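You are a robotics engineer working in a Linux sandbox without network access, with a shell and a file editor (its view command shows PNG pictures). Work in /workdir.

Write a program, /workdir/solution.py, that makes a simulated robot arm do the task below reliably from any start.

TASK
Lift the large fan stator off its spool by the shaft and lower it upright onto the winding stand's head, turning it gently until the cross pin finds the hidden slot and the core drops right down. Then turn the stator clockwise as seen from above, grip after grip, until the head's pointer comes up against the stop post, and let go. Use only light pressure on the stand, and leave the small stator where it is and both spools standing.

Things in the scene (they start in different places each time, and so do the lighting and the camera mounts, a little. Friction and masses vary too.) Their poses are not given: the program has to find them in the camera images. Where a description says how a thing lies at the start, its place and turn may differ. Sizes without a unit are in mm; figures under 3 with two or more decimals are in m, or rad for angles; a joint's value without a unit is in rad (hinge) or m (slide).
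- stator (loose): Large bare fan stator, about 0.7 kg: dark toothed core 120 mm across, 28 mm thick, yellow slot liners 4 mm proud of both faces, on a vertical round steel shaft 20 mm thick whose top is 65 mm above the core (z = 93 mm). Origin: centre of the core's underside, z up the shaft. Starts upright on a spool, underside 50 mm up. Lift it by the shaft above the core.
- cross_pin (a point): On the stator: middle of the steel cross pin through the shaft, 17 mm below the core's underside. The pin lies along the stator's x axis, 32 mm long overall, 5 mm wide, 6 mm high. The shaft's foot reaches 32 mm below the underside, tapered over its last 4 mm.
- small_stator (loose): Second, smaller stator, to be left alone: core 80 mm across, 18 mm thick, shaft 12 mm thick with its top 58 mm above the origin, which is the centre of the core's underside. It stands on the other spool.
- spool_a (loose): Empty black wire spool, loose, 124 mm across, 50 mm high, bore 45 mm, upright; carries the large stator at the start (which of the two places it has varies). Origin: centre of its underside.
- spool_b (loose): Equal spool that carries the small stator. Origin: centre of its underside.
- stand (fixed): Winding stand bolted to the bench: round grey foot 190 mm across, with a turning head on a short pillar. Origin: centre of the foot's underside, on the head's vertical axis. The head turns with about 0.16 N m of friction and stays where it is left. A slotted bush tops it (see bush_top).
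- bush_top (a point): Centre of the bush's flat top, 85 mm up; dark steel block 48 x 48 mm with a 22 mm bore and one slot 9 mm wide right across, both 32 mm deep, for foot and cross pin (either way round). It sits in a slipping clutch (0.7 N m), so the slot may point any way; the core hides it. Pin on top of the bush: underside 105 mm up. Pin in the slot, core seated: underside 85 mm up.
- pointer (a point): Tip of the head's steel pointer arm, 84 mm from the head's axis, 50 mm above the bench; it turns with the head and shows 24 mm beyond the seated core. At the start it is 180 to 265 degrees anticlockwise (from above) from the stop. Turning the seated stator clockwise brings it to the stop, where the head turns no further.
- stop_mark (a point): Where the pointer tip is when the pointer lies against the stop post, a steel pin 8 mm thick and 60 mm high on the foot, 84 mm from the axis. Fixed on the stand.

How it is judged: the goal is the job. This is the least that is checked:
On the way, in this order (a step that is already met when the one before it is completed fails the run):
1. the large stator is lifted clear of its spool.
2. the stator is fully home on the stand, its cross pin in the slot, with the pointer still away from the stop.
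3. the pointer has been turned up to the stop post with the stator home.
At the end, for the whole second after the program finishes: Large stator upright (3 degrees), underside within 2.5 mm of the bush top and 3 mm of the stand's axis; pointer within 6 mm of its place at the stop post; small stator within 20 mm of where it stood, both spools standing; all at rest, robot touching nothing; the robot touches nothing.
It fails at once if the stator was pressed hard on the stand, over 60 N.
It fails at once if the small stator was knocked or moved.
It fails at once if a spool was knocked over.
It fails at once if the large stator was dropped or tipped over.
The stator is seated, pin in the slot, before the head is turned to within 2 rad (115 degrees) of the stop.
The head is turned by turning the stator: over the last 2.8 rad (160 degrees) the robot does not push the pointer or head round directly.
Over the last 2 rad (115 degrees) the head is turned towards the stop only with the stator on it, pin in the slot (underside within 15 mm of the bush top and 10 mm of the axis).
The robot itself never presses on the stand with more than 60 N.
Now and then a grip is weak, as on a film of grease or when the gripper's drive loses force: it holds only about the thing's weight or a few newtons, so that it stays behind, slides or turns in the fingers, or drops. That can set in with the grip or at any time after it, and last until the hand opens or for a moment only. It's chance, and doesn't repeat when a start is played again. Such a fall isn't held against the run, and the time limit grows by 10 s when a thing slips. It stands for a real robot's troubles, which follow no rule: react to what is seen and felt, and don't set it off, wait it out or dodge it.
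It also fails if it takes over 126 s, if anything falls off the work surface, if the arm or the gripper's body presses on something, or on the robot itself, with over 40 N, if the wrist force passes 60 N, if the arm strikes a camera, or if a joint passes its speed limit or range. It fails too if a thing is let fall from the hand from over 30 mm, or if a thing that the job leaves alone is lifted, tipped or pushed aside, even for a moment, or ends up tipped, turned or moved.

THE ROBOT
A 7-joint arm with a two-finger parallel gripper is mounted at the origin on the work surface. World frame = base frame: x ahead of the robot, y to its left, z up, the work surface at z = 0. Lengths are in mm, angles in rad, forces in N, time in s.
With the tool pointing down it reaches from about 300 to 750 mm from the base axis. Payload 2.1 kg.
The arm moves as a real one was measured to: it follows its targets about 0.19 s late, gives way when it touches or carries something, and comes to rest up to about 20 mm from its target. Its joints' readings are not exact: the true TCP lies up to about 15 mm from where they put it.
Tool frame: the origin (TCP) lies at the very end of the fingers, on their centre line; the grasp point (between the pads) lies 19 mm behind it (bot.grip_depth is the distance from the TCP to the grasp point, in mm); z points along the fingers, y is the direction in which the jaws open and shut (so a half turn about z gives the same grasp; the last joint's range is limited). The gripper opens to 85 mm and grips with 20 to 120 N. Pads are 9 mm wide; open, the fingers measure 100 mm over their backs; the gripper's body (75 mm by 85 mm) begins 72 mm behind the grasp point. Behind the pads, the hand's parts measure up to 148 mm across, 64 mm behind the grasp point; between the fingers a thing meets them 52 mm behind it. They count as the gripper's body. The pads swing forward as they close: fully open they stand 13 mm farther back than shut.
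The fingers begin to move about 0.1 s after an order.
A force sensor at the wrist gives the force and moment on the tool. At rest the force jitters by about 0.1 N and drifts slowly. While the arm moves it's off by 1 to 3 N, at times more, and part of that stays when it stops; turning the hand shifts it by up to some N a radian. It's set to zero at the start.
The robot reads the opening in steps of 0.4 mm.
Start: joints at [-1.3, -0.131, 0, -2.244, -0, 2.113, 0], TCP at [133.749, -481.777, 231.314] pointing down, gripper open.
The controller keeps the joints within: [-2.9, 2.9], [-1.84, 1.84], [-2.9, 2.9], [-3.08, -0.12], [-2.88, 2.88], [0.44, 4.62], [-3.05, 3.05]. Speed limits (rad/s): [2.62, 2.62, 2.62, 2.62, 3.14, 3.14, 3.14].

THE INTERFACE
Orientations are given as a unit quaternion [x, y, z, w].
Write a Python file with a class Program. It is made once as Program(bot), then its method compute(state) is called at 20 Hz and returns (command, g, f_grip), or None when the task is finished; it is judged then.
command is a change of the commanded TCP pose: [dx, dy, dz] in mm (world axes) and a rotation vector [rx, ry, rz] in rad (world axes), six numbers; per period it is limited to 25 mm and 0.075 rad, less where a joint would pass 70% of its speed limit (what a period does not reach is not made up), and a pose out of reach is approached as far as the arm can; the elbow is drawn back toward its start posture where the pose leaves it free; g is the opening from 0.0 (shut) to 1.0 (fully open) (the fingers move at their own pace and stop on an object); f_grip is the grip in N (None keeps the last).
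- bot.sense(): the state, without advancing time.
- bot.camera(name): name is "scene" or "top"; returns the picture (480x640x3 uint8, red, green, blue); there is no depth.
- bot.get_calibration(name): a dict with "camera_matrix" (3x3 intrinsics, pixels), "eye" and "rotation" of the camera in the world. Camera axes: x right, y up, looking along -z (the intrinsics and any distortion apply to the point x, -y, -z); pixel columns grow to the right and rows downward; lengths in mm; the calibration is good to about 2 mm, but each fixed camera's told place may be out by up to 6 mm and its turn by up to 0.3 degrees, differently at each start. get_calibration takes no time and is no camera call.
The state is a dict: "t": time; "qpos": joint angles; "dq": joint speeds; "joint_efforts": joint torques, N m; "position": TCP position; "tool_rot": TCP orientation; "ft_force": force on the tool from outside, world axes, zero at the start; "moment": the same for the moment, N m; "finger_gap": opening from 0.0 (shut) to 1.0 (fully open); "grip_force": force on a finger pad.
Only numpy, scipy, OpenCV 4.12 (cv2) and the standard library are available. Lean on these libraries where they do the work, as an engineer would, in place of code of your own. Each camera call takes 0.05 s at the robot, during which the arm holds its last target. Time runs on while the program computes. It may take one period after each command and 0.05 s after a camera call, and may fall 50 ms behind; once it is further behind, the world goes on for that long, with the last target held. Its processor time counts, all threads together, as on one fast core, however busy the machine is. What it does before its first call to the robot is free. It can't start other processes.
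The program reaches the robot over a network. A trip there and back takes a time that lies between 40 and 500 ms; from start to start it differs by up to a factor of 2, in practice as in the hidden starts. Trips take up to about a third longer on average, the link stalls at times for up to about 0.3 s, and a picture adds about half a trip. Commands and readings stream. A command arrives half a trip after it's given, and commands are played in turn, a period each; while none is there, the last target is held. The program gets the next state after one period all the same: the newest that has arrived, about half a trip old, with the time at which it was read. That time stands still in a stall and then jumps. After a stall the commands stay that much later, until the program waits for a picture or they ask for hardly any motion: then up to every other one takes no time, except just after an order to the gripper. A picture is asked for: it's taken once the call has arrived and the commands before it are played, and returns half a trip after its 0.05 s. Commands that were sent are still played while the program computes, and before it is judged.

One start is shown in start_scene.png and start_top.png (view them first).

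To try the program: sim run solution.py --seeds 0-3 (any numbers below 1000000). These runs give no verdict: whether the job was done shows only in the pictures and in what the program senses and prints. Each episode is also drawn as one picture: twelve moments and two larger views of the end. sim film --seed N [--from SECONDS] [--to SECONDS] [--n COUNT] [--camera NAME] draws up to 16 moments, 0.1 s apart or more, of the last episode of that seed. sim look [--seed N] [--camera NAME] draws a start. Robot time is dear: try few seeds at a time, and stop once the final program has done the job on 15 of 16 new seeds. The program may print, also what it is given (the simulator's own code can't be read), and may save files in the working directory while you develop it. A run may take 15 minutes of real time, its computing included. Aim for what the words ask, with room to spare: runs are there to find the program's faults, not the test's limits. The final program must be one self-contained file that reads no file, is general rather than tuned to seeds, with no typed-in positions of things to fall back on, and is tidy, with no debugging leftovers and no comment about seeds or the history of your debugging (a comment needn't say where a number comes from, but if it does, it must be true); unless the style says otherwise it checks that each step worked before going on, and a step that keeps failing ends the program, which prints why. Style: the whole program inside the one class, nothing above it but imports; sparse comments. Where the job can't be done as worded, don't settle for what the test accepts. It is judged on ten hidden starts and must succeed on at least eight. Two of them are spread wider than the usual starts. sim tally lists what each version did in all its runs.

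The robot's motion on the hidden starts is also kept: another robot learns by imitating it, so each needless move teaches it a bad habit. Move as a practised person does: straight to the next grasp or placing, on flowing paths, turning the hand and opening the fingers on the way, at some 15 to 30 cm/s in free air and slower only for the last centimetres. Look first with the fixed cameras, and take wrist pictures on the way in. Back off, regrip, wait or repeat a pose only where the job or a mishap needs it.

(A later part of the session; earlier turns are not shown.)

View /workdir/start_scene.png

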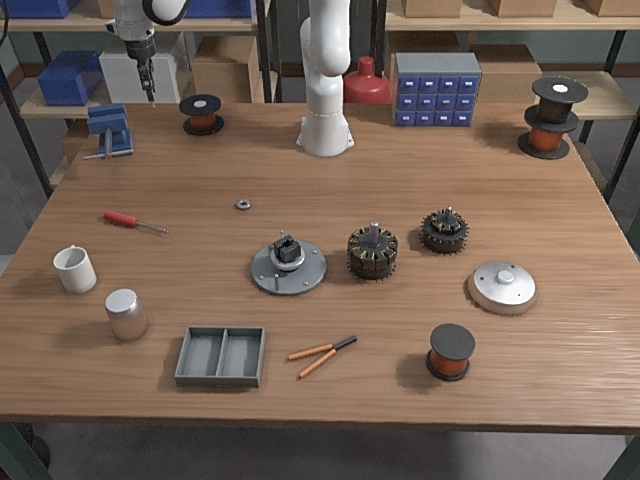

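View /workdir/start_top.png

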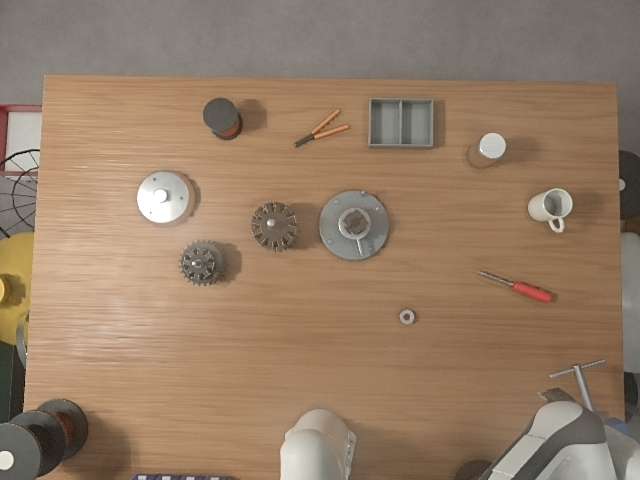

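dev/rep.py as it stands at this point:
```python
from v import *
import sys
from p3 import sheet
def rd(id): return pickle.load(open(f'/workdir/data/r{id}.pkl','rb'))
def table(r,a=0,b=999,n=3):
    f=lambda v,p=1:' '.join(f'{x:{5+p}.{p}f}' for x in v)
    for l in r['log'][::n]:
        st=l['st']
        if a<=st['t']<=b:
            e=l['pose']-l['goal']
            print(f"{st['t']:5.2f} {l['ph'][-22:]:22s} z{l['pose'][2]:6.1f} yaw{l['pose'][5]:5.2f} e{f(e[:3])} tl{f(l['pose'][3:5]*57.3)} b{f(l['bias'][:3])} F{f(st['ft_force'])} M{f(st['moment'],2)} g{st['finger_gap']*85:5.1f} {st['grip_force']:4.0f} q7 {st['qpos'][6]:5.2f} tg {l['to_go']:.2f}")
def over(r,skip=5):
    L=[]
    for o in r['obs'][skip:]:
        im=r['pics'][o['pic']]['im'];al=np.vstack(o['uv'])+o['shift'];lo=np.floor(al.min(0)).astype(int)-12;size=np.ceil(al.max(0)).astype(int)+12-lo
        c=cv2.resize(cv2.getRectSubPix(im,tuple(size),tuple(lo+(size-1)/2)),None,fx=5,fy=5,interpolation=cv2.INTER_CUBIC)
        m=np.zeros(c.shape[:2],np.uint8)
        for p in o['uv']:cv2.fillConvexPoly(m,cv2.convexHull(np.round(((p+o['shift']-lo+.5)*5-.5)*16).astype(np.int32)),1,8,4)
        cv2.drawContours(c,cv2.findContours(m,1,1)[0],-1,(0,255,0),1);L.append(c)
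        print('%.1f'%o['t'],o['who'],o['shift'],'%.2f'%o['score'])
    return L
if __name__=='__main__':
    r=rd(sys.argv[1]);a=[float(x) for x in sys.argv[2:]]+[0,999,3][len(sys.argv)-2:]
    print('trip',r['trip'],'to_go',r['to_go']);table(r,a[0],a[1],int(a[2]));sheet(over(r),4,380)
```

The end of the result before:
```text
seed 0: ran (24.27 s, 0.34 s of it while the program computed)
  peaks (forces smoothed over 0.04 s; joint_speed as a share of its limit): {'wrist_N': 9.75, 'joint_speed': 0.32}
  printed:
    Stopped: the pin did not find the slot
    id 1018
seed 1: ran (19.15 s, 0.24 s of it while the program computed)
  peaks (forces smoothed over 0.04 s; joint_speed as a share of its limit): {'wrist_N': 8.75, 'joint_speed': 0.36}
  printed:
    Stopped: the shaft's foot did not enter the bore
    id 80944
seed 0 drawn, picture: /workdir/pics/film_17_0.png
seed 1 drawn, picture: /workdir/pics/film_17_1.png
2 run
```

```bash
cd /workdir/dev; python3 rep.py 1018 7 99 4; cp ../z.png ../z2.png; python3 rep.py 80944 7 99 3;python3 -c "
import cv2,numpy as np
cv2.imwrite('../z.png',np.vstack([cv2.imread('../z2.png'),cv2.imread('../z.png')]))"
```

View /workdir/z.png

```text
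trip 0.20560000000000003 to_go 3.5762348718967516
 7.02 pick/move              z 154.6 yaw 1.27 e   0.7   -2.2   43.8 tl  -0.7   -0.1 b   1.5   -0.8   -4.7 F  -1.0   -1.6    0.6 M  -0.06    0.08    0.01 g 63.7    0 q7 -0.49 tg 4.33
 7.21 pick/move              z 136.9 yaw 1.27 e  -2.1   -3.6   39.2 tl  -1.3    1.0 b   0.3   -2.3   -4.6 F  -1.0   -1.0    0.2 M  -0.03    0.07    0.02 g 63.7    0 q7 -0.49 tg 4.33
 7.42 pick/move              z 119.7 yaw 1.27 e  -2.3   -2.4   28.9 tl  -1.2    1.2 b  -0.5   -3.0   -4.5 F  -1.5   -1.2    0.2 M  -0.05    0.06    0.02 g 63.7    0 q7 -0.49 tg 4.33
 7.62 pick/grip/until        z 106.4 yaw 1.27 e  -1.2   -0.8   16.4 tl  -1.0    1.0 b  -0.8   -3.1   -4.4 F  -0.8   -1.3   -0.5 M  -0.04    0.07    0.02 g 63.7    0 q7 -0.49 tg 4.33
 7.82 pick/grip/until        z  96.6 yaw 1.27 e  -0.3    0.2    6.6 tl  -0.8    0.8 b  -0.8   -3.1   -4.4 F  -0.6   -0.9   -0.5 M  -0.05    0.06    0.02 g 63.7    0 q7 -0.49 tg 4.33
 8.02 pick/grip/until        z  93.9 yaw 1.27 e   0.2    0.7    3.9 tl  -0.6    0.7 b  -0.8   -3.1   -4.4 F  -0.9   -1.6   -0.1 M  -0.05    0.07    0.01 g 53.0    0 q7 -0.49 tg 4.33
 8.21 pick/grip/until        z  94.2 yaw 1.27 e   3.0    0.5    4.1 tl  -0.4    0.3 b  -0.8   -3.1   -4.4 F   0.3   -1.5    2.2 M  -0.18   -0.44    0.02 g 24.3    1 q7 -0.50 tg 4.33
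 8.41 carry                  z  50.3 yaw 1.27 e   0.1    0.0   -1.7 tl  -0.1    0.2 b   3.6   -3.4    0.3 F  -0.7   -2.4    3.4 M  -0.59   -0.61    0.00 g 17.5   79 q7 -0.50 tg 4.33
 8.62 carry                  z  50.2 yaw 1.27 e   0.1   -0.1  -14.7 tl  -0.3    0.0 b   3.6   -3.4    0.3 F  -0.5   -2.3    2.2 M  -0.46   -0.62   -0.00 g 17.5   79 q7 -0.50 tg 4.33
 8.82 carry                  z  50.6 yaw 1.27 e   0.5    0.2  -38.2 tl  -0.2    0.0 b   3.6   -3.4    0.3 F  -1.0   -2.7   -2.8 M  -0.60   -0.25   -0.04 g 17.5   79 q7 -0.50 tg 4.33
 9.02 carry                  z  52.3 yaw 1.27 e   1.4    1.8  -62.4 tl   0.1    0.2 b   3.6   -3.4    0.3 F  -0.4   -2.3   -9.1 M  -0.23   -0.27    0.01 g 17.5   78 q7 -0.51 tg 4.33
 9.21 carry                  z  64.8 yaw 1.27 e   2.7    5.7  -75.0 tl   0.0    0.4 b   3.6   -3.4    0.3 F  -1.1   -2.7  -10.5 M  -0.13   -0.18    0.02 g 17.5   78 q7 -0.52 tg 4.33
 9.41 carry                  z  92.4 yaw 1.27 e   2.9   27.1  -63.5 tl   0.0    0.4 b   5.3    0.0    0.3 F  -1.4   -1.5   -7.1 M  -0.01    0.01    0.01 g 17.5   78 q7 -0.52 tg 4.33
 9.62 carry                  z 122.6 yaw 1.27 e   3.0   70.7  -36.7 tl   0.1    0.2 b   5.6    1.2    0.3 F   0.6   -0.8   -7.3 M   0.06    0.02    0.01 g 17.5   78 q7 -0.53 tg 4.33
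 9.82 carry                  z 142.6 yaw 1.29 e   4.6  113.8  -16.3 tl   0.0    0.1 b   5.6    1.2    0.1 F  -0.8   -0.4   -8.3 M   0.12    0.07    0.01 g 17.5   78 q7 -0.57 tg 4.33
10.01 carry                  z 150.9 yaw 1.34 e   9.1  141.1   -7.5 tl  -0.1    0.1 b   5.6    1.2   -1.6 F  -1.8    1.9   -9.6 M   0.30    0.02    0.01 g 17.5   78 q7 -0.66 tg 4.33
10.21 carry                  z 151.7 yaw 1.42 e  11.2  139.0   -6.2 tl  -0.7    0.9 b   5.6    1.2   -4.3 F  -2.2   -0.0   -8.8 M   0.04   -0.06    0.03 g 17.5   78 q7 -0.82 tg 4.33
10.42 carry                  z 153.0 yaw 1.50 e   9.5  128.1   -4.5 tl  -1.1    1.7 b   5.6    1.2   -5.6 F  -0.6   -1.1   -7.7 M  -0.07   -0.10    0.02 g 17.5   78 q7 -1.01 tg 4.33
10.62 carry                  z 156.2 yaw 1.59 e   5.9  126.9   -0.7 tl  -0.8    2.2 b   5.6    1.2   -5.9 F   0.2   -3.0   -8.6 M  -0.03   -0.10    0.01 g 17.5   78 q7 -1.18 tg 4.33
10.80 carry                  z 158.7 yaw 1.66 e   2.9  132.9    2.3 tl  -0.1    2.6 b   5.6    1.2   -5.2 F  -2.3   -3.5   -7.7 M  -0.02   -0.11    0.02 g 17.5   78 q7 -1.35 tg 4.33
11.01 carry                  z 159.6 yaw 1.75 e   0.8  130.2    3.7 tl   0.3    2.7 b   5.6    1.2   -4.2 F  -0.4   -2.1   -8.2 M  -0.12   -0.14    0.01 g 17.5   78 q7 -1.54 tg 4.33
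11.20 carry                  z 159.2 yaw 1.84 e  -1.2  131.1    3.8 tl   0.5    2.8 b   5.6    1.2   -3.4 F  -2.1   -0.2   -9.4 M  -0.15   -0.16    0.01 g 17.5   78 q7 -1.71 tg 4.33
11.42 carry                  z 158.0 yaw 1.93 e  -3.8  126.4    3.0 tl   0.8    2.9 b   5.6    1.2   -2.8 F  -0.5   -3.5  -10.6 M  -0.19   -0.16    0.02 g 17.5   78 q7 -1.92 tg 4.33
11.60 carry                  z 156.5 yaw 2.01 e  -7.5  131.0    2.0 tl   1.2    3.0 b   5.6    1.2   -2.6 F  -0.7   -1.8   -8.3 M  -0.24   -0.17    0.01 g 17.5   78 q7 -2.09 tg 4.33
11.81 carry                  z 155.5 yaw 2.10 e -14.0  119.9    1.4 tl   1.8    2.5 b   5.6    1.2   -2.6 F  -1.2   -2.2   -8.0 M  -0.22   -0.10    0.02 g 17.5   78 q7 -2.30 tg 4.33
12.02 carry                  z 156.7 yaw 2.20 e -18.7   81.0    2.7 tl   1.9    2.1 b   5.6    1.2   -1.8 F  -0.4   -2.8   -9.5 M  -0.28   -0.08    0.02 g 17.5   78 q7 -2.50 tg 4.33
12.22 carry/settle/until     z 156.9 yaw 2.28 e -20.8   32.6    2.9 tl   1.4    2.1 b   5.6    1.2   -0.7 F  -0.0   -3.8   -7.5 M  -0.47   -0.04    0.03 g 17.5   78 q7 -2.68 tg 4.33
12.41 carry/settle/until     z 154.8 yaw 2.32 e -20.3    4.5    0.8 tl   1.2    2.2 b   4.7    1.3   -0.5 F  -0.9   -2.4   -8.7 M  -0.51   -0.08    0.04 g 17.5   78 q7 -2.79 tg 4.33
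12.62 insert/move            z 152.0 yaw 2.34 e  -0.0    0.0    0.0 tl   1.4    2.9 b -15.5    2.8   -3.1 F   0.0   -1.7   -8.3 M  -0.31   -0.15    0.03 g 17.5   78 q7 -2.81 tg 4.33
13.31 insert/move            z 152.3 yaw 2.34 e   0.3    1.9    2.9 tl   1.3    2.8 b -13.9    3.0   -2.9 F   0.1   -1.8   -8.6 M  -0.23   -0.14    0.02 g 17.5   78 q7 -2.81 tg 4.33
13.50 insert/move            z 151.9 yaw 2.34 e  -7.3    5.8    9.9 tl   1.3    2.9 b -13.2    2.9   -2.9 F  -0.3   -1.5   -8.5 M  -0.25   -0.09    0.01 g 17.5   78 q7 -2.81 tg 4.33
13.70 insert/move            z 151.7 yaw 2.34 e -11.0    7.4   17.3 tl   1.1    2.6 b -13.1    2.9   -2.1 F  -0.3   -1.6   -8.4 M  -0.18   -0.02    0.03 g 17.5   78 q7 -2.81 tg 4.33
13.91 insert/move            z 148.2 yaw 2.34 e  -3.4    2.1   20.6 tl   0.5    1.4 b -12.9    2.8   -1.4 F  -0.4   -2.0   -7.8 M  -0.18   -0.01   -0.00 g 17.5   78 q7 -2.82 tg 4.33
14.11 insert/move            z 139.3 yaw 2.34 e   3.4   -2.6   15.1 tl  -0.0    0.4 b -11.5    1.7   -1.0 F   0.3   -1.6   -7.8 M  -0.18    0.00    0.01 g 17.5   78 q7 -2.83 tg 4.33
14.30 insert/until           z 130.2 yaw 2.34 e   4.2   -3.5    6.2 tl  -0.2    0.3 b  -9.6    0.2   -0.6 F   0.1   -1.4   -8.6 M  -0.13    0.05    0.01 g 17.5   78 q7 -2.84 tg 4.33
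14.50 insert/until           z 124.4 yaw 2.34 e   3.3   -3.0    0.4 tl  -0.2    0.4 b  -8.7   -0.7   -0.9 F   0.3   -1.5   -8.4 M  -0.15    0.05    0.03 g 17.5   78 q7 -2.84 tg 4.33
14.70 insert/until           z 122.3 yaw 2.34 e   2.0   -2.1   -1.7 tl  -0.1    0.5 b  -8.2   -1.3   -1.7 F   0.0   -1.6   -8.7 M  -0.13    0.09    0.01 g 17.5   78 q7 -2.84 tg 4.33
14.91 insert/until           z 121.5 yaw 2.34 e   1.6   -1.8   -2.5 tl  -0.1    0.5 b  -7.7   -1.9   -2.6 F  -0.1   -1.8   -8.6 M  -0.14    0.04    0.02 g 17.5   78 q7 -2.84 tg 4.33
15.11 insert/until           z 121.3 yaw 2.34 e   1.5   -1.8   -2.7 tl  -0.1    0.5 b  -7.2   -2.5   -3.5 F   0.1   -1.6   -8.5 M  -0.13    0.05    0.03 g 17.5   78 q7 -2.84 tg 4.33
15.31 insert/until           z 121.3 yaw 2.34 e   1.6   -1.8   -2.7 tl  -0.1    0.5 b  -6.6   -3.1   -4.4 F  -0.0   -1.7   -8.5 M  -0.14    0.05   -0.00 g 17.5   78 q7 -2.84 tg 4.33
15.50 insert/until           z 121.3 yaw 2.34 e   1.6   -1.8   -2.7 tl  -0.1    0.4 b  -6.1   -3.7   -5.3 F   0.1   -1.8   -8.5 M  -0.14    0.06    0.03 g 17.5   78 q7 -2.84 tg 4.33
15.71 insert/until           z 121.5 yaw 2.34 e   1.5   -1.6   -2.5 tl  -0.1    0.4 b  -5.6   -4.2   -6.1 F   0.3   -1.6   -8.3 M  -0.13    0.04    0.00 g 17.5   78 q7 -2.84 tg 4.33
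15.90 insert                 z 122.2 yaw 2.34 e   1.3   -1.1    1.6 tl  -0.1    0.3 b  -5.2   -4.5   -6.7 F   0.1   -1.5   -8.6 M  -0.15    0.07    0.01 g 17.5   78 q7 -2.84 tg 4.33
16.11 insert                 z 123.2 yaw 2.34 e   0.8   -0.5    9.6 tl  -0.0    0.2 b  -4.9   -4.6   -6.8 F   0.1   -1.5   -8.3 M  -0.13    0.08    0.02 g 17.5   78 q7 -2.84 tg 4.33
16.31 insert                 z 122.6 yaw 2.34 e   0.4    0.1   15.7 tl   0.0    0.1 b  -4.9   -4.6   -5.9 F   0.1   -2.1   -8.2 M  -0.16    0.07    0.01 g 17.5   78 q7 -2.84 tg 4.33
16.51 insert/until           z 118.1 yaw 2.34 e  -0.8    1.4   13.1 tl   0.1   -0.2 b  -4.9   -4.3   -5.2 F   0.4   -1.2   -8.2 M  -0.14    0.08   -0.00 g 17.5   78 q7 -2.84 tg 4.33
16.70 insert/until           z 114.2 yaw 2.34 e  -2.1    1.4    9.2 tl   0.1   -0.4 b  -4.9   -4.3   -5.2 F  -0.5   -2.1   -7.6 M  -0.43    0.17    0.00 g 17.5   78 q7 -2.85 tg 4.33
16.91 insert/until           z 112.3 yaw 2.34 e  -2.5   -0.0    7.3 tl  -0.1   -0.7 b  -4.9   -4.3   -5.2 F   0.3   -3.0   -6.6 M  -0.59    0.17   -0.00 g 17.5   78 q7 -2.85 tg 4.33
17.11 find_slot/spin         z 107.7 yaw 2.34 e  -3.2   -0.4    2.7 tl  -0.3   -1.0 b  -4.9   -3.8   -5.2 F   1.2   -3.3   -6.7 M  -0.83   -0.26   -0.02 g 17.5   78 q7 -2.85 tg 4.33
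17.31 find_slot/spin         z 104.5 yaw 2.34 e  -2.8   -0.3   -0.5 tl  -0.4   -1.3 b  -4.9   -3.1   -5.2 F  -0.7   -2.9   -1.3 M  -0.64    0.38    0.01 g 17.5   79 q7 -2.85 tg 4.33
17.51 find_slot/spin         z 104.5 yaw 2.34 e  -2.8   -0.4   -0.5 tl  -0.4   -1.3 b  -4.9   -2.4   -5.2 F  -0.4   -2.8   -1.6 M  -0.60    0.33    0.00 g 17.5   79 q7 -2.85 tg 4.33
17.71 find_slot/spin         z 104.6 yaw 2.29 e  -2.6   -0.7   -0.4 tl  -0.1   -1.5 b  -4.9   -1.8   -5.2 F  -0.6   -2.5   -2.3 M  -0.50    0.00    0.02 g 17.5   79 q7 -2.81 tg 4.33
17.91 find_slot/spin         z 104.7 yaw 2.15 e  -2.4   -0.7   -0.3 tl  -0.1   -1.6 b  -4.9   -1.3   -5.2 F   0.3   -2.0   -2.3 M  -0.59    0.10    0.02 g 17.5   79 q7 -2.68 tg 4.33
18.11 find_slot/spin         z 104.7 yaw 2.00 e  -2.4   -0.9   -0.3 tl  -0.1   -1.7 b  -4.9   -0.8   -5.2 F  -0.2   -2.6   -2.2 M  -0.54    0.07    0.02 g 17.5   79 q7 -2.52 tg 4.33
18.30 find_slot/spin         z 104.8 yaw 1.84 e  -2.4   -1.1   -0.2 tl  -0.0   -1.7 b  -4.9   -0.0   -5.2 F   0.9   -2.9   -1.6 M  -0.52    0.06    0.01 g 17.5   79 q7 -2.37 tg 4.33
18.51 find_slot/spin         z 104.8 yaw 1.68 e  -2.6   -1.4   -0.2 tl   0.0   -1.8 b  -4.9    0.7   -5.2 F  -0.4   -2.5   -2.0 M  -0.53    0.12    0.01 g 17.5   79 q7 -2.21 tg 4.33
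18.70 find_slot/spin         z 104.9 yaw 1.52 e  -2.8   -1.8   -0.1 tl   0.0   -1.9 b  -4.9    1.2   -5.2 F   0.2   -2.9   -2.1 M  -0.51    0.11    0.02 g 17.5   79 q7 -2.05 tg 4.33
18.90 find_slot/spin         z 104.9 yaw 1.36 e  -3.0   -2.2   -0.1 tl   0.1   -2.0 b  -4.9    1.7   -5.2 F  -0.0   -2.4   -2.0 M  -0.47    0.14    0.03 g 17.5   79 q7 -1.90 tg 4.33
19.11 find_slot/spin         z 104.9 yaw 1.20 e  -2.9   -2.2   -0.1 tl   0.1   -2.1 b  -4.9    2.3   -5.2 F  -1.3   -2.5   -2.3 M  -0.33    0.23    0.02 g 17.5   79 q7 -1.73 tg 4.33
19.31 find_slot/spin         z 104.9 yaw 1.04 e  -3.0   -2.3   -0.1 tl   0.1   -2.2 b  -4.7    2.7   -5.2 F  -1.8   -2.1   -3.3 M  -0.26    0.23    0.03 g 17.5   79 q7 -1.57 tg 4.33
19.51 find_slot/spin         z 105.0 yaw 0.88 e  -2.9   -2.1   -0.0 tl   0.1   -2.2 b  -4.6    3.1   -5.2 F  -0.6   -1.8   -3.9 M  -0.15    0.20    0.02 g 17.5   79 q7 -1.42 tg 4.33
19.71 find_slot/spin         z 104.9 yaw 0.72 e  -2.9   -2.1   -0.1 tl   0.1   -2.3 b  -4.6    3.2   -5.2 F  -1.0   -1.6   -4.5 M  -0.12    0.16    0.02 g 17.5   79 q7 -1.26 tg 4.33
19.90 find_slot/spin         z 104.9 yaw 0.56 e  -2.9   -2.1   -0.1 tl   0.1   -2.4 b  -4.5    3.4   -5.2 F  -1.9   -1.5   -4.4 M  -0.03    0.13    0.02 g 17.5   79 q7 -1.11 tg 4.33
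20.11 find_slot/spin         z 104.8 yaw 0.40 e  -2.9   -2.0   -0.2 tl   0.1   -2.4 b  -4.5    3.5   -5.2 F  -0.1   -1.6   -4.6 M  -0.01    0.16    0.02 g 17.5   79 q7 -0.94 tg 4.33
20.31 find_slot/spin         z 104.7 yaw 0.24 e  -2.9   -2.0   -0.3 tl   0.1   -2.4 b  -4.5    3.6   -5.2 F  -0.5   -0.1   -5.0 M   0.02    0.12    0.02 g 17.5   79 q7 -0.78 tg 4.33
20.51 find_slot/spin         z 104.6 yaw 0.08 e  -2.9   -1.9   -0.4 tl   0.1   -2.5 b  -4.5    3.6   -5.2 F  -0.7   -0.9   -5.3 M  -0.03   -0.11    0.02 g 17.5   79 q7 -0.62 tg 4.33
20.70 find_slot/spin         z 104.5 yaw-0.08 e  -2.9   -1.9   -0.5 tl   0.1   -2.5 b  -4.5    3.6   -5.2 F   0.8   -0.6   -6.1 M  -0.06   -0.19    0.02 g 17.5   79 q7 -0.47 tg 4.33
20.90 find_slot/spin         z 104.0 yaw-0.24 e  -2.9   -2.1   -1.0 tl   0.0   -2.5 b  -4.5    3.6   -5.2 F   0.8   -0.7   -8.6 M  -0.12   -0.42   -0.02 g 17.5   78 q7 -0.31 tg 4.33
21.11 find_slot/spin         z 100.9 yaw-0.40 e  -2.0   -1.8   -4.1 tl  -0.0   -2.4 b  -4.5    3.6   -5.2 F   3.0   -0.2   -7.3 M  -0.14   -0.66    0.02 g 17.5   78 q7 -0.15 tg 4.33
21.31 find_slot/spin         z 100.4 yaw-0.56 e  -1.4   -1.9   -4.6 tl  -0.1   -2.5 b  -4.8    3.6   -5.2 F   0.7   -0.1   -7.8 M  -0.17   -0.49    0.18 g 17.5   78 q7  0.01 tg 4.17
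21.50 find_slot/spin         z 100.5 yaw-0.71 e  -1.4   -2.0   -4.5 tl  -0.1   -2.4 b  -5.0    3.6   -5.2 F   1.6   -0.2   -8.1 M  -0.18   -0.57    0.18 g 17.5   78 q7  0.16 tg 4.02
21.71 find_slot/spin         z 100.5 yaw-0.87 e  -1.4   -2.2   -4.5 tl  -0.2   -2.4 b  -5.1    3.6   -5.2 F   1.4   -0.7   -7.9 M  -0.21   -0.57    0.18 g 17.5   78 q7  0.33 tg 3.86
21.91 find_slot/spin         z 100.5 yaw-1.03 e  -1.4   -2.4   -4.5 tl  -0.2   -2.4 b  -5.5    3.6   -5.2 F   2.1   -0.6   -6.5 M  -0.24   -0.60    0.17 g 17.5   78 q7  0.49 tg 3.70
5.8 see_hand [ 0.75 -0.5 ] 0.57
6.2 see_wrist [ 2.25 -0.75] 0.25
13.0 see_hand [3. 1.] 0.41
13.0 see_held [0. 0.] 0.50
trip 0.20560000000000003 to_go 3.612831551628262
 7.06 pick/move              z 126.4 yaw 1.31 e  -3.2   -2.6   33.3 tl  -0.8    1.5 b  -0.6   -2.5   -5.3 F  -0.1    0.9   -0.6 M  -0.01    0.04    0.02 g 63.7    0 q7 -0.79 tg 3.61
 7.20 pick/move              z 116.1 yaw 1.31 e  -2.8   -2.0   25.8 tl  -0.7    1.4 b  -1.2   -2.9   -5.2 F  -1.0    1.5   -0.5 M   0.00    0.04    0.00 g 63.7    0 q7 -0.79 tg 3.61
 7.36 pick/grip/until        z 106.3 yaw 1.31 e  -1.9   -0.8   16.2 tl  -0.6    1.2 b  -1.6   -2.9   -5.1 F  -1.4    1.0    0.5 M   0.01    0.04    0.02 g 63.7    0 q7 -0.79 tg 3.61
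 7.51 pick/grip/until        z  98.7 yaw 1.31 e  -1.1    0.1    8.7 tl  -0.4    1.0 b  -1.6   -2.9   -5.1 F  -0.6    0.7    0.2 M  -0.00    0.05    0.03 g 63.7    0 q7 -0.79 tg 3.61
 7.66 pick/grip/until        z  94.9 yaw 1.31 e  -0.4    0.5    4.8 tl  -0.3    0.8 b  -1.6   -2.9   -5.1 F  -0.6    0.8    0.0 M  -0.02    0.05    0.00 g 63.7    0 q7 -0.79 tg 3.61
 7.81 pick/grip/until        z  94.3 yaw 1.31 e   0.2    0.8    4.3 tl  -0.3    0.7 b  -1.6   -2.9   -5.1 F  -0.2    1.3    0.3 M  -0.01    0.04    0.02 g 53.0    0 q7 -0.80 tg 3.61
 7.96 pick/grip/until        z  94.5 yaw 1.31 e   1.7    0.8    4.4 tl  -0.2    0.5 b  -1.6   -2.9   -5.1 F   2.3    0.9    2.5 M  -0.26   -0.67    0.02 g 30.7    1 q7 -0.80 tg 3.61
 8.10 carry                  z  50.6 yaw 1.32 e   0.0    0.4    0.3 tl   0.0    0.3 b   2.1   -2.8    0.5 F  -0.2    1.5   -4.1 M   0.02   -0.09    0.01 g 17.5   78 q7 -0.80 tg 3.61
 8.26 carry                  z  50.0 yaw 1.32 e  -0.5    0.5   -3.9 tl  -0.1    0.2 b   2.1   -2.8    0.5 F  -1.3    0.7    3.6 M  -0.39   -0.17   -0.03 g 17.5   79 q7 -0.80 tg 3.61
 8.41 carry                  z  50.0 yaw 1.32 e  -0.5    0.5  -14.9 tl  -0.2    0.2 b   2.1   -2.8    0.5 F  -0.7    0.9    2.6 M  -0.27   -0.32   -0.01 g 17.5   79 q7 -0.81 tg 3.61
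 8.56 carry                  z  50.3 yaw 1.32 e  -0.2    0.6  -32.2 tl  -0.1    0.2 b   2.1   -2.8    0.5 F  -1.3    0.5   -0.5 M  -0.33    0.01   -0.02 g 17.5   79 q7 -0.81 tg 3.61
 8.71 carry                  z  50.9 yaw 1.32 e   0.6    0.8  -50.9 tl  -0.0    0.2 b   2.1   -2.8    0.5 F  -0.6    0.2   -7.3 M  -0.31    0.03    0.03 g 17.5   78 q7 -0.81 tg 3.61
 8.86 carry                  z  54.4 yaw 1.32 e   2.1    1.1  -66.8 tl   0.0    0.2 b   2.1   -2.8    0.5 F  -0.4   -0.3   -7.7 M  -0.29   -0.04    0.03 g 17.5   78 q7 -0.82 tg 3.61
 9.01 carry                  z  67.5 yaw 1.32 e   4.3    3.2  -72.2 tl  -0.0    0.3 b   2.1   -2.8    0.5 F  -0.7    0.3   -9.1 M  -0.28   -0.06    0.03 g 17.5   78 q7 -0.82 tg 3.61
 9.16 carry                  z  88.7 yaw 1.31 e   6.4   16.7  -64.5 tl   0.1    0.2 b   4.6   -1.4    0.5 F  -0.4    1.4   -6.5 M  -0.01   -0.01    0.02 g 17.5   78 q7 -0.83 tg 3.61
 9.31 carry                  z 111.5 yaw 1.32 e   8.2   45.1  -47.1 tl   0.2    0.0 b   6.1    0.3    0.4 F   0.0    1.7   -7.0 M   0.02    0.01    0.01 g 17.5   78 q7 -0.83 tg 3.61
 9.46 carry                  z 131.3 yaw 1.32 e  10.1   80.2  -27.7 tl   0.2   -0.1 b   6.3    0.8    0.4 F  -0.7    2.8   -7.0 M   0.12    0.02    0.01 g 17.5   78 q7 -0.84 tg 3.61
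 9.61 carry                  z 146.1 yaw 1.36 e  12.8  108.7  -12.4 tl   0.0   -0.1 b   6.3    0.8    0.3 F  -1.3    3.0   -6.1 M   0.20    0.06   -0.00 g 17.5   78 q7 -0.89 tg 3.61
 9.76 carry                  z 154.0 yaw 1.43 e  17.5  123.0   -4.0 tl  -0.0   -0.2 b   6.3    0.8   -0.1 F   0.3    2.7   -5.1 M   0.26   -0.01    0.02 g 17.5   78 q7 -1.00 tg 3.61
 9.91 carry                  z 154.6 yaw 1.52 e  18.6  120.7   -2.9 tl  -0.3    0.5 b   6.3    0.8   -1.3 F  -0.3    1.7   -7.1 M   0.05   -0.05    0.03 g 17.5   78 q7 -1.16 tg 3.61
10.06 carry                  z 153.6 yaw 1.61 e  16.6  113.5   -3.4 tl  -0.6    1.3 b   6.3    0.8   -2.6 F   1.1    1.6   -6.0 M  -0.06   -0.07    0.01 g 17.5   78 q7 -1.33 tg 3.61
10.21 carry                  z 153.8 yaw 1.71 e  13.3  109.8   -2.7 tl  -0.7    1.9 b   6.3    0.8   -3.5 F   0.0    0.1   -5.1 M  -0.08   -0.11   -0.01 g 17.5   78 q7 -1.49 tg 3.61
10.36 carry                  z 155.2 yaw 1.81 e  10.0  109.1   -0.8 tl  -0.6    2.3 b   6.3    0.8   -3.7 F   0.9    0.7   -5.9 M  -0.03   -0.10    0.01 g 17.5   78 q7 -1.66 tg 3.61
10.51 carry                  z 156.7 yaw 1.91 e   7.5  109.0    1.2 tl  -0.5    2.5 b   6.3    0.8   -3.5 F   0.7   -0.7   -7.6 M  -0.04   -0.11    0.00 g 17.5   78 q7 -1.83 tg 3.61
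10.66 carry                  z 157.5 yaw 2.01 e   5.7  108.5    2.5 tl  -0.4    2.6 b   6.3    0.8   -3.1 F  -1.6    0.2   -6.8 M  -0.05   -0.14    0.00 g 17.5   78 q7 -2.00 tg 3.61
10.81 carry                  z 157.4 yaw 2.11 e   3.9  106.2    2.9 tl  -0.2    2.7 b   6.3    0.8   -2.6 F  -2.0    2.4   -7.3 M  -0.09   -0.14    0.00 g 17.5   78 q7 -2.17 tg 3.61
10.96 carry                  z 157.0 yaw 2.20 e   1.2   94.6    2.8 tl  -0.1    2.8 b   6.3    0.8   -2.3 F  -0.8    1.3   -4.2 M  -0.10   -0.16    0.01 g 17.5   78 q7 -2.34 tg 3.61
11.11 carry                  z 157.2 yaw 2.30 e  -4.1   68.6    3.2 tl   0.1    2.7 b   6.3    0.8   -1.7 F  -1.4    0.3   -5.9 M  -0.15   -0.17    0.00 g 17.5   78 q7 -2.52 tg 3.61
11.26 carry                  z 157.2 yaw 2.39 e -11.7   35.5    3.2 tl   0.4    2.5 b   6.3    0.8   -1.0 F  -0.2    0.6   -6.0 M  -0.28   -0.10    0.01 g 17.5   78 q7 -2.68 tg 3.61
11.41 carry/settle/until     z 156.3 yaw 2.46 e -18.1    9.3    2.3 tl   0.5    2.4 b   6.3    0.8   -0.4 F  -0.7   -0.5   -8.4 M  -0.39   -0.01    0.02 g 17.5   78 q7 -2.79 tg 3.61
11.55 carry/settle/until     z 155.1 yaw 2.49 e -19.8   -2.5    1.1 tl   0.6    2.5 b   5.5    0.6   -0.3 F  -1.3   -0.8   -6.2 M  -0.36   -0.08    0.02 g 17.5   78 q7 -2.84 tg 3.61
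12.07 insert/move            z 152.7 yaw 2.51 e   0.2    0.2    0.3 tl   0.9    3.1 b -12.5    0.7   -1.5 F  -0.6    0.6   -6.9 M  -0.13   -0.13    0.00 g 17.5   78 q7 -2.86 tg 3.61
12.22 insert/move            z 152.9 yaw 2.51 e  -2.1    0.9    2.8 tl   0.9    3.0 b -12.1    0.7   -1.3 F  -0.6    0.6   -6.7 M  -0.15   -0.13    0.01 g 17.5   78 q7 -2.86 tg 3.61
12.37 insert/move            z 152.9 yaw 2.51 e  -8.5    2.8    7.6 tl   0.9    3.0 b -11.8    0.5   -1.3 F  -0.9    0.5   -6.8 M  -0.16   -0.11    0.02 g 17.5   78 q7 -2.86 tg 3.61
12.51 insert/move            z 152.7 yaw 2.51 e -14.9    4.9   13.0 tl   0.9    3.0 b -11.9    0.5   -0.9 F  -1.3    0.8   -6.0 M  -0.12   -0.05    0.01 g 17.5   78 q7 -2.86 tg 3.61
12.67 insert/move            z 151.3 yaw 2.51 e -15.3    5.0   17.0 tl   0.7    2.4 b -12.0    0.5   -0.3 F  -0.9    0.8   -5.6 M  -0.10   -0.00    0.01 g 17.5   78 q7 -2.86 tg 3.61
12.82 insert/move            z 147.4 yaw 2.51 e  -8.9    2.9   18.2 tl   0.4    1.5 b -12.0    0.5    0.0 F  -0.6    0.8   -6.5 M  -0.11   -0.02    0.01 g 17.5   78 q7 -2.86 tg 3.61
12.97 insert/move            z 141.1 yaw 2.51 e  -1.3    0.5   15.9 tl   0.1    0.6 b -11.8    0.5    0.2 F  -0.5    1.0   -6.1 M  -0.11   -0.03   -0.00 g 17.5   78 q7 -2.86 tg 3.61
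13.11 insert/move            z 134.6 yaw 2.51 e   3.2   -1.1   10.6 tl  -0.0    0.2 b -10.3   -0.0    0.4 F  -0.7    1.5   -6.5 M  -0.11    0.02   -0.00 g 17.5   78 q7 -2.86 tg 3.61
13.27 insert/until           z 128.6 yaw 2.51 e   5.1   -2.0    4.6 tl  -0.1    0.2 b  -8.6   -0.7    0.5 F  -0.2    1.4   -6.9 M  -0.11    0.05    0.00 g 17.5   78 q7 -2.86 tg 3.61
13.42 insert/until           z 124.8 yaw 2.51 e   5.6   -2.3    0.8 tl  -0.1    0.2 b  -7.2   -1.3    0.3 F  -0.8    0.4   -7.1 M  -0.11    0.03    0.00 g 17.5   78 q7 -2.86 tg 3.61
13.57 insert/until           z 123.1 yaw 2.51 e   5.0   -1.9   -0.9 tl  -0.0    0.2 b  -6.0   -1.8   -0.2 F  -0.7    0.7   -6.5 M  -0.09    0.07    0.01 g 17.5   78 q7 -2.86 tg 3.61
13.72 insert/until           z 122.2 yaw 2.51 e   4.5   -1.6   -1.8 tl   0.1    0.2 b  -5.0   -2.1   -0.8 F  -1.0    0.7   -7.0 M  -0.09    0.08    0.00 g 17.5   78 q7 -2.86 tg 3.61
13.87 insert/until           z 121.3 yaw 2.51 e   4.0   -1.3   -2.7 tl   0.1    0.2 b  -4.1   -2.4   -1.5 F  -0.5    0.9   -7.1 M  -0.10    0.06    0.00 g 17.5   78 q7 -2.86 tg 3.61
14.02 insert/until           z 120.7 yaw 2.51 e   3.8   -1.0   -3.3 tl   0.2    0.3 b  -3.2   -2.6   -2.4 F  -0.7    0.7   -7.2 M  -0.11    0.07    0.02 g 17.5   78 q7 -2.86 tg 3.61
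14.17 insert/until           z 120.4 yaw 2.51 e   3.6   -0.8   -3.6 tl   0.2    0.2 b  -2.3   -2.8   -3.4 F  -0.7    0.8   -6.6 M  -0.10    0.07    0.00 g 17.5   78 q7 -2.86 tg 3.61
14.32 insert/until           z 120.2 yaw 2.51 e   3.5   -0.7   -3.8 tl   0.2    0.2 b  -1.5   -2.9   -4.4 F  -0.8    0.9   -7.0 M  -0.10    0.07   -0.01 g 17.5   78 q7 -2.86 tg 3.61
14.47 insert/until           z 120.7 yaw 2.51 e   3.1   -0.4   -3.3 tl   0.3    0.2 b  -0.7   -3.0   -5.2 F  -1.0    1.2   -7.2 M  -0.12    0.06    0.00 g 17.5   78 q7 -2.86 tg 3.61
14.62 insert/until           z 121.7 yaw 2.51 e   2.6   -0.0   -2.3 tl   0.3    0.1 b  -0.2   -3.0   -5.6 F  -0.7    1.1   -7.0 M  -0.12    0.06    0.01 g 17.5   78 q7 -2.86 tg 3.61
14.76 insert                 z 122.8 yaw 2.51 e   1.9    0.3   -0.4 tl   0.3    0.0 b   0.2   -2.8   -5.7 F  -0.5    1.0   -6.9 M  -0.11    0.06    0.02 g 17.5   78 q7 -2.86 tg 3.61
14.91 insert                 z 123.8 yaw 2.51 e   1.2    0.7    5.0 tl   0.4   -0.0 b   0.5   -2.6   -5.6 F  -0.8    0.8   -6.7 M  -0.14    0.07    0.00 g 17.5   78 q7 -2.86 tg 3.61
15.07 insert                 z 124.4 yaw 2.51 e   0.5    1.1   10.7 tl   0.4   -0.1 b   0.5   -2.3   -5.4 F  -0.8    0.7   -6.7 M  -0.12    0.06    0.01 g 17.5   78 q7 -2.86 tg 3.61
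15.22 insert                 z 123.7 yaw 2.51 e   0.0    1.3   15.3 tl   0.4   -0.1 b   0.4   -1.9   -4.8 F  -1.0    0.6   -7.0 M  -0.12    0.05    0.02 g 17.5   78 q7 -2.86 tg 3.61
15.37 insert                 z 120.9 yaw 2.51 e  -0.8    1.5   15.7 tl   0.4   -0.2 b   0.2   -1.5   -4.2 F  -0.4    0.1   -6.7 M  -0.13    0.08    0.01 g 17.5   78 q7 -2.86 tg 3.61
15.52 insert/until           z 116.9 yaw 2.51 e  -2.3    2.1   11.9 tl   0.4   -0.3 b  -0.0   -1.3   -4.1 F  -0.9    1.0   -6.7 M  -0.13    0.11    0.02 g 17.5   78 q7 -2.86 tg 3.61
15.67 insert/until           z 115.8 yaw 2.51 e  -1.7    1.8   10.8 tl   0.3   -0.5 b  -0.0   -1.3   -4.1 F  -2.1    0.9   -1.9 M   0.03    0.40    0.00 g 17.5   78 q7 -2.86 tg 3.61
15.82 insert/until           z 115.7 yaw 2.51 e  -1.2    1.6   10.7 tl   0.3   -0.6 b  -0.0   -1.3   -4.1 F  -2.2    0.9   -0.3 M   0.04    0.49    0.03 g 17.5   79 q7 -2.86 tg 3.61
15.97 insert/until           z 115.5 yaw 2.51 e  -0.4    1.2   10.5 tl   0.2   -0.9 b  -0.0   -1.3   -4.1 F  -2.9    1.1    4.6 M   0.18    0.69    0.04 g 17.5   79 q7 -2.86 tg 3.61
16.12 insert/until           z 115.4 yaw 2.51 e  -0.5    1.3   10.4 tl   0.1   -1.2 b  -0.0   -1.3   -4.1 F  -3.0    0.8    5.8 M   0.17    0.63    0.03 g 17.5   80 q7 -2.86 tg 3.61
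16.27 insert/until           z 115.3 yaw 2.51 e  -0.7    1.4   10.3 tl   0.1   -1.4 b  -0.0   -1.3   -4.1 F  -2.6    1.1    5.7 M   0.11    0.54    0.02 g 17.5   79 q7 -2.86 tg 3.61
16.41 insert/until           z 115.3 yaw 2.51 e  -0.7    1.4   10.3 tl   0.1   -1.5 b  -0.0   -1.3   -4.1 F  -2.6    0.9    5.8 M   0.10    0.55    0.03 g 17.5   79 q7 -2.86 tg 3.61
16.57 insert/until           z 115.3 yaw 2.51 e  -0.7    1.4   10.3 tl   0.1   -1.5 b  -0.0   -1.3   -4.1 F  -2.7    0.9    5.8 M   0.10    0.56    0.03 g 17.5   79 q7 -2.86 tg 3.61
16.72 insert/until           z 115.3 yaw 2.51 e  -0.7    1.4   10.3 tl   0.1   -1.5 b  -0.0   -1.3   -4.1 F  -2.6    0.9    5.8 M   0.08    0.56    0.03 g 17.5   79 q7 -2.86 tg 3.61
16.87 insert/until           z 115.3 yaw 2.50 e  -0.7    1.4   10.3 tl   0.1   -1.5 b  -0.0   -1.3   -4.1 F  -2.6    0.8    5.8 M   0.08    0.57    0.02 g 17.5   79 q7 -2.86 tg 3.61
5.5 see_hand [ 2.75 -0.25] 0.37
5.9 see_wrist [2.25 2.  ] 0.28
12.0 see_hand [3.   0.25] 0.42
12.0 see_held [0.25 0.25] 0.39
```

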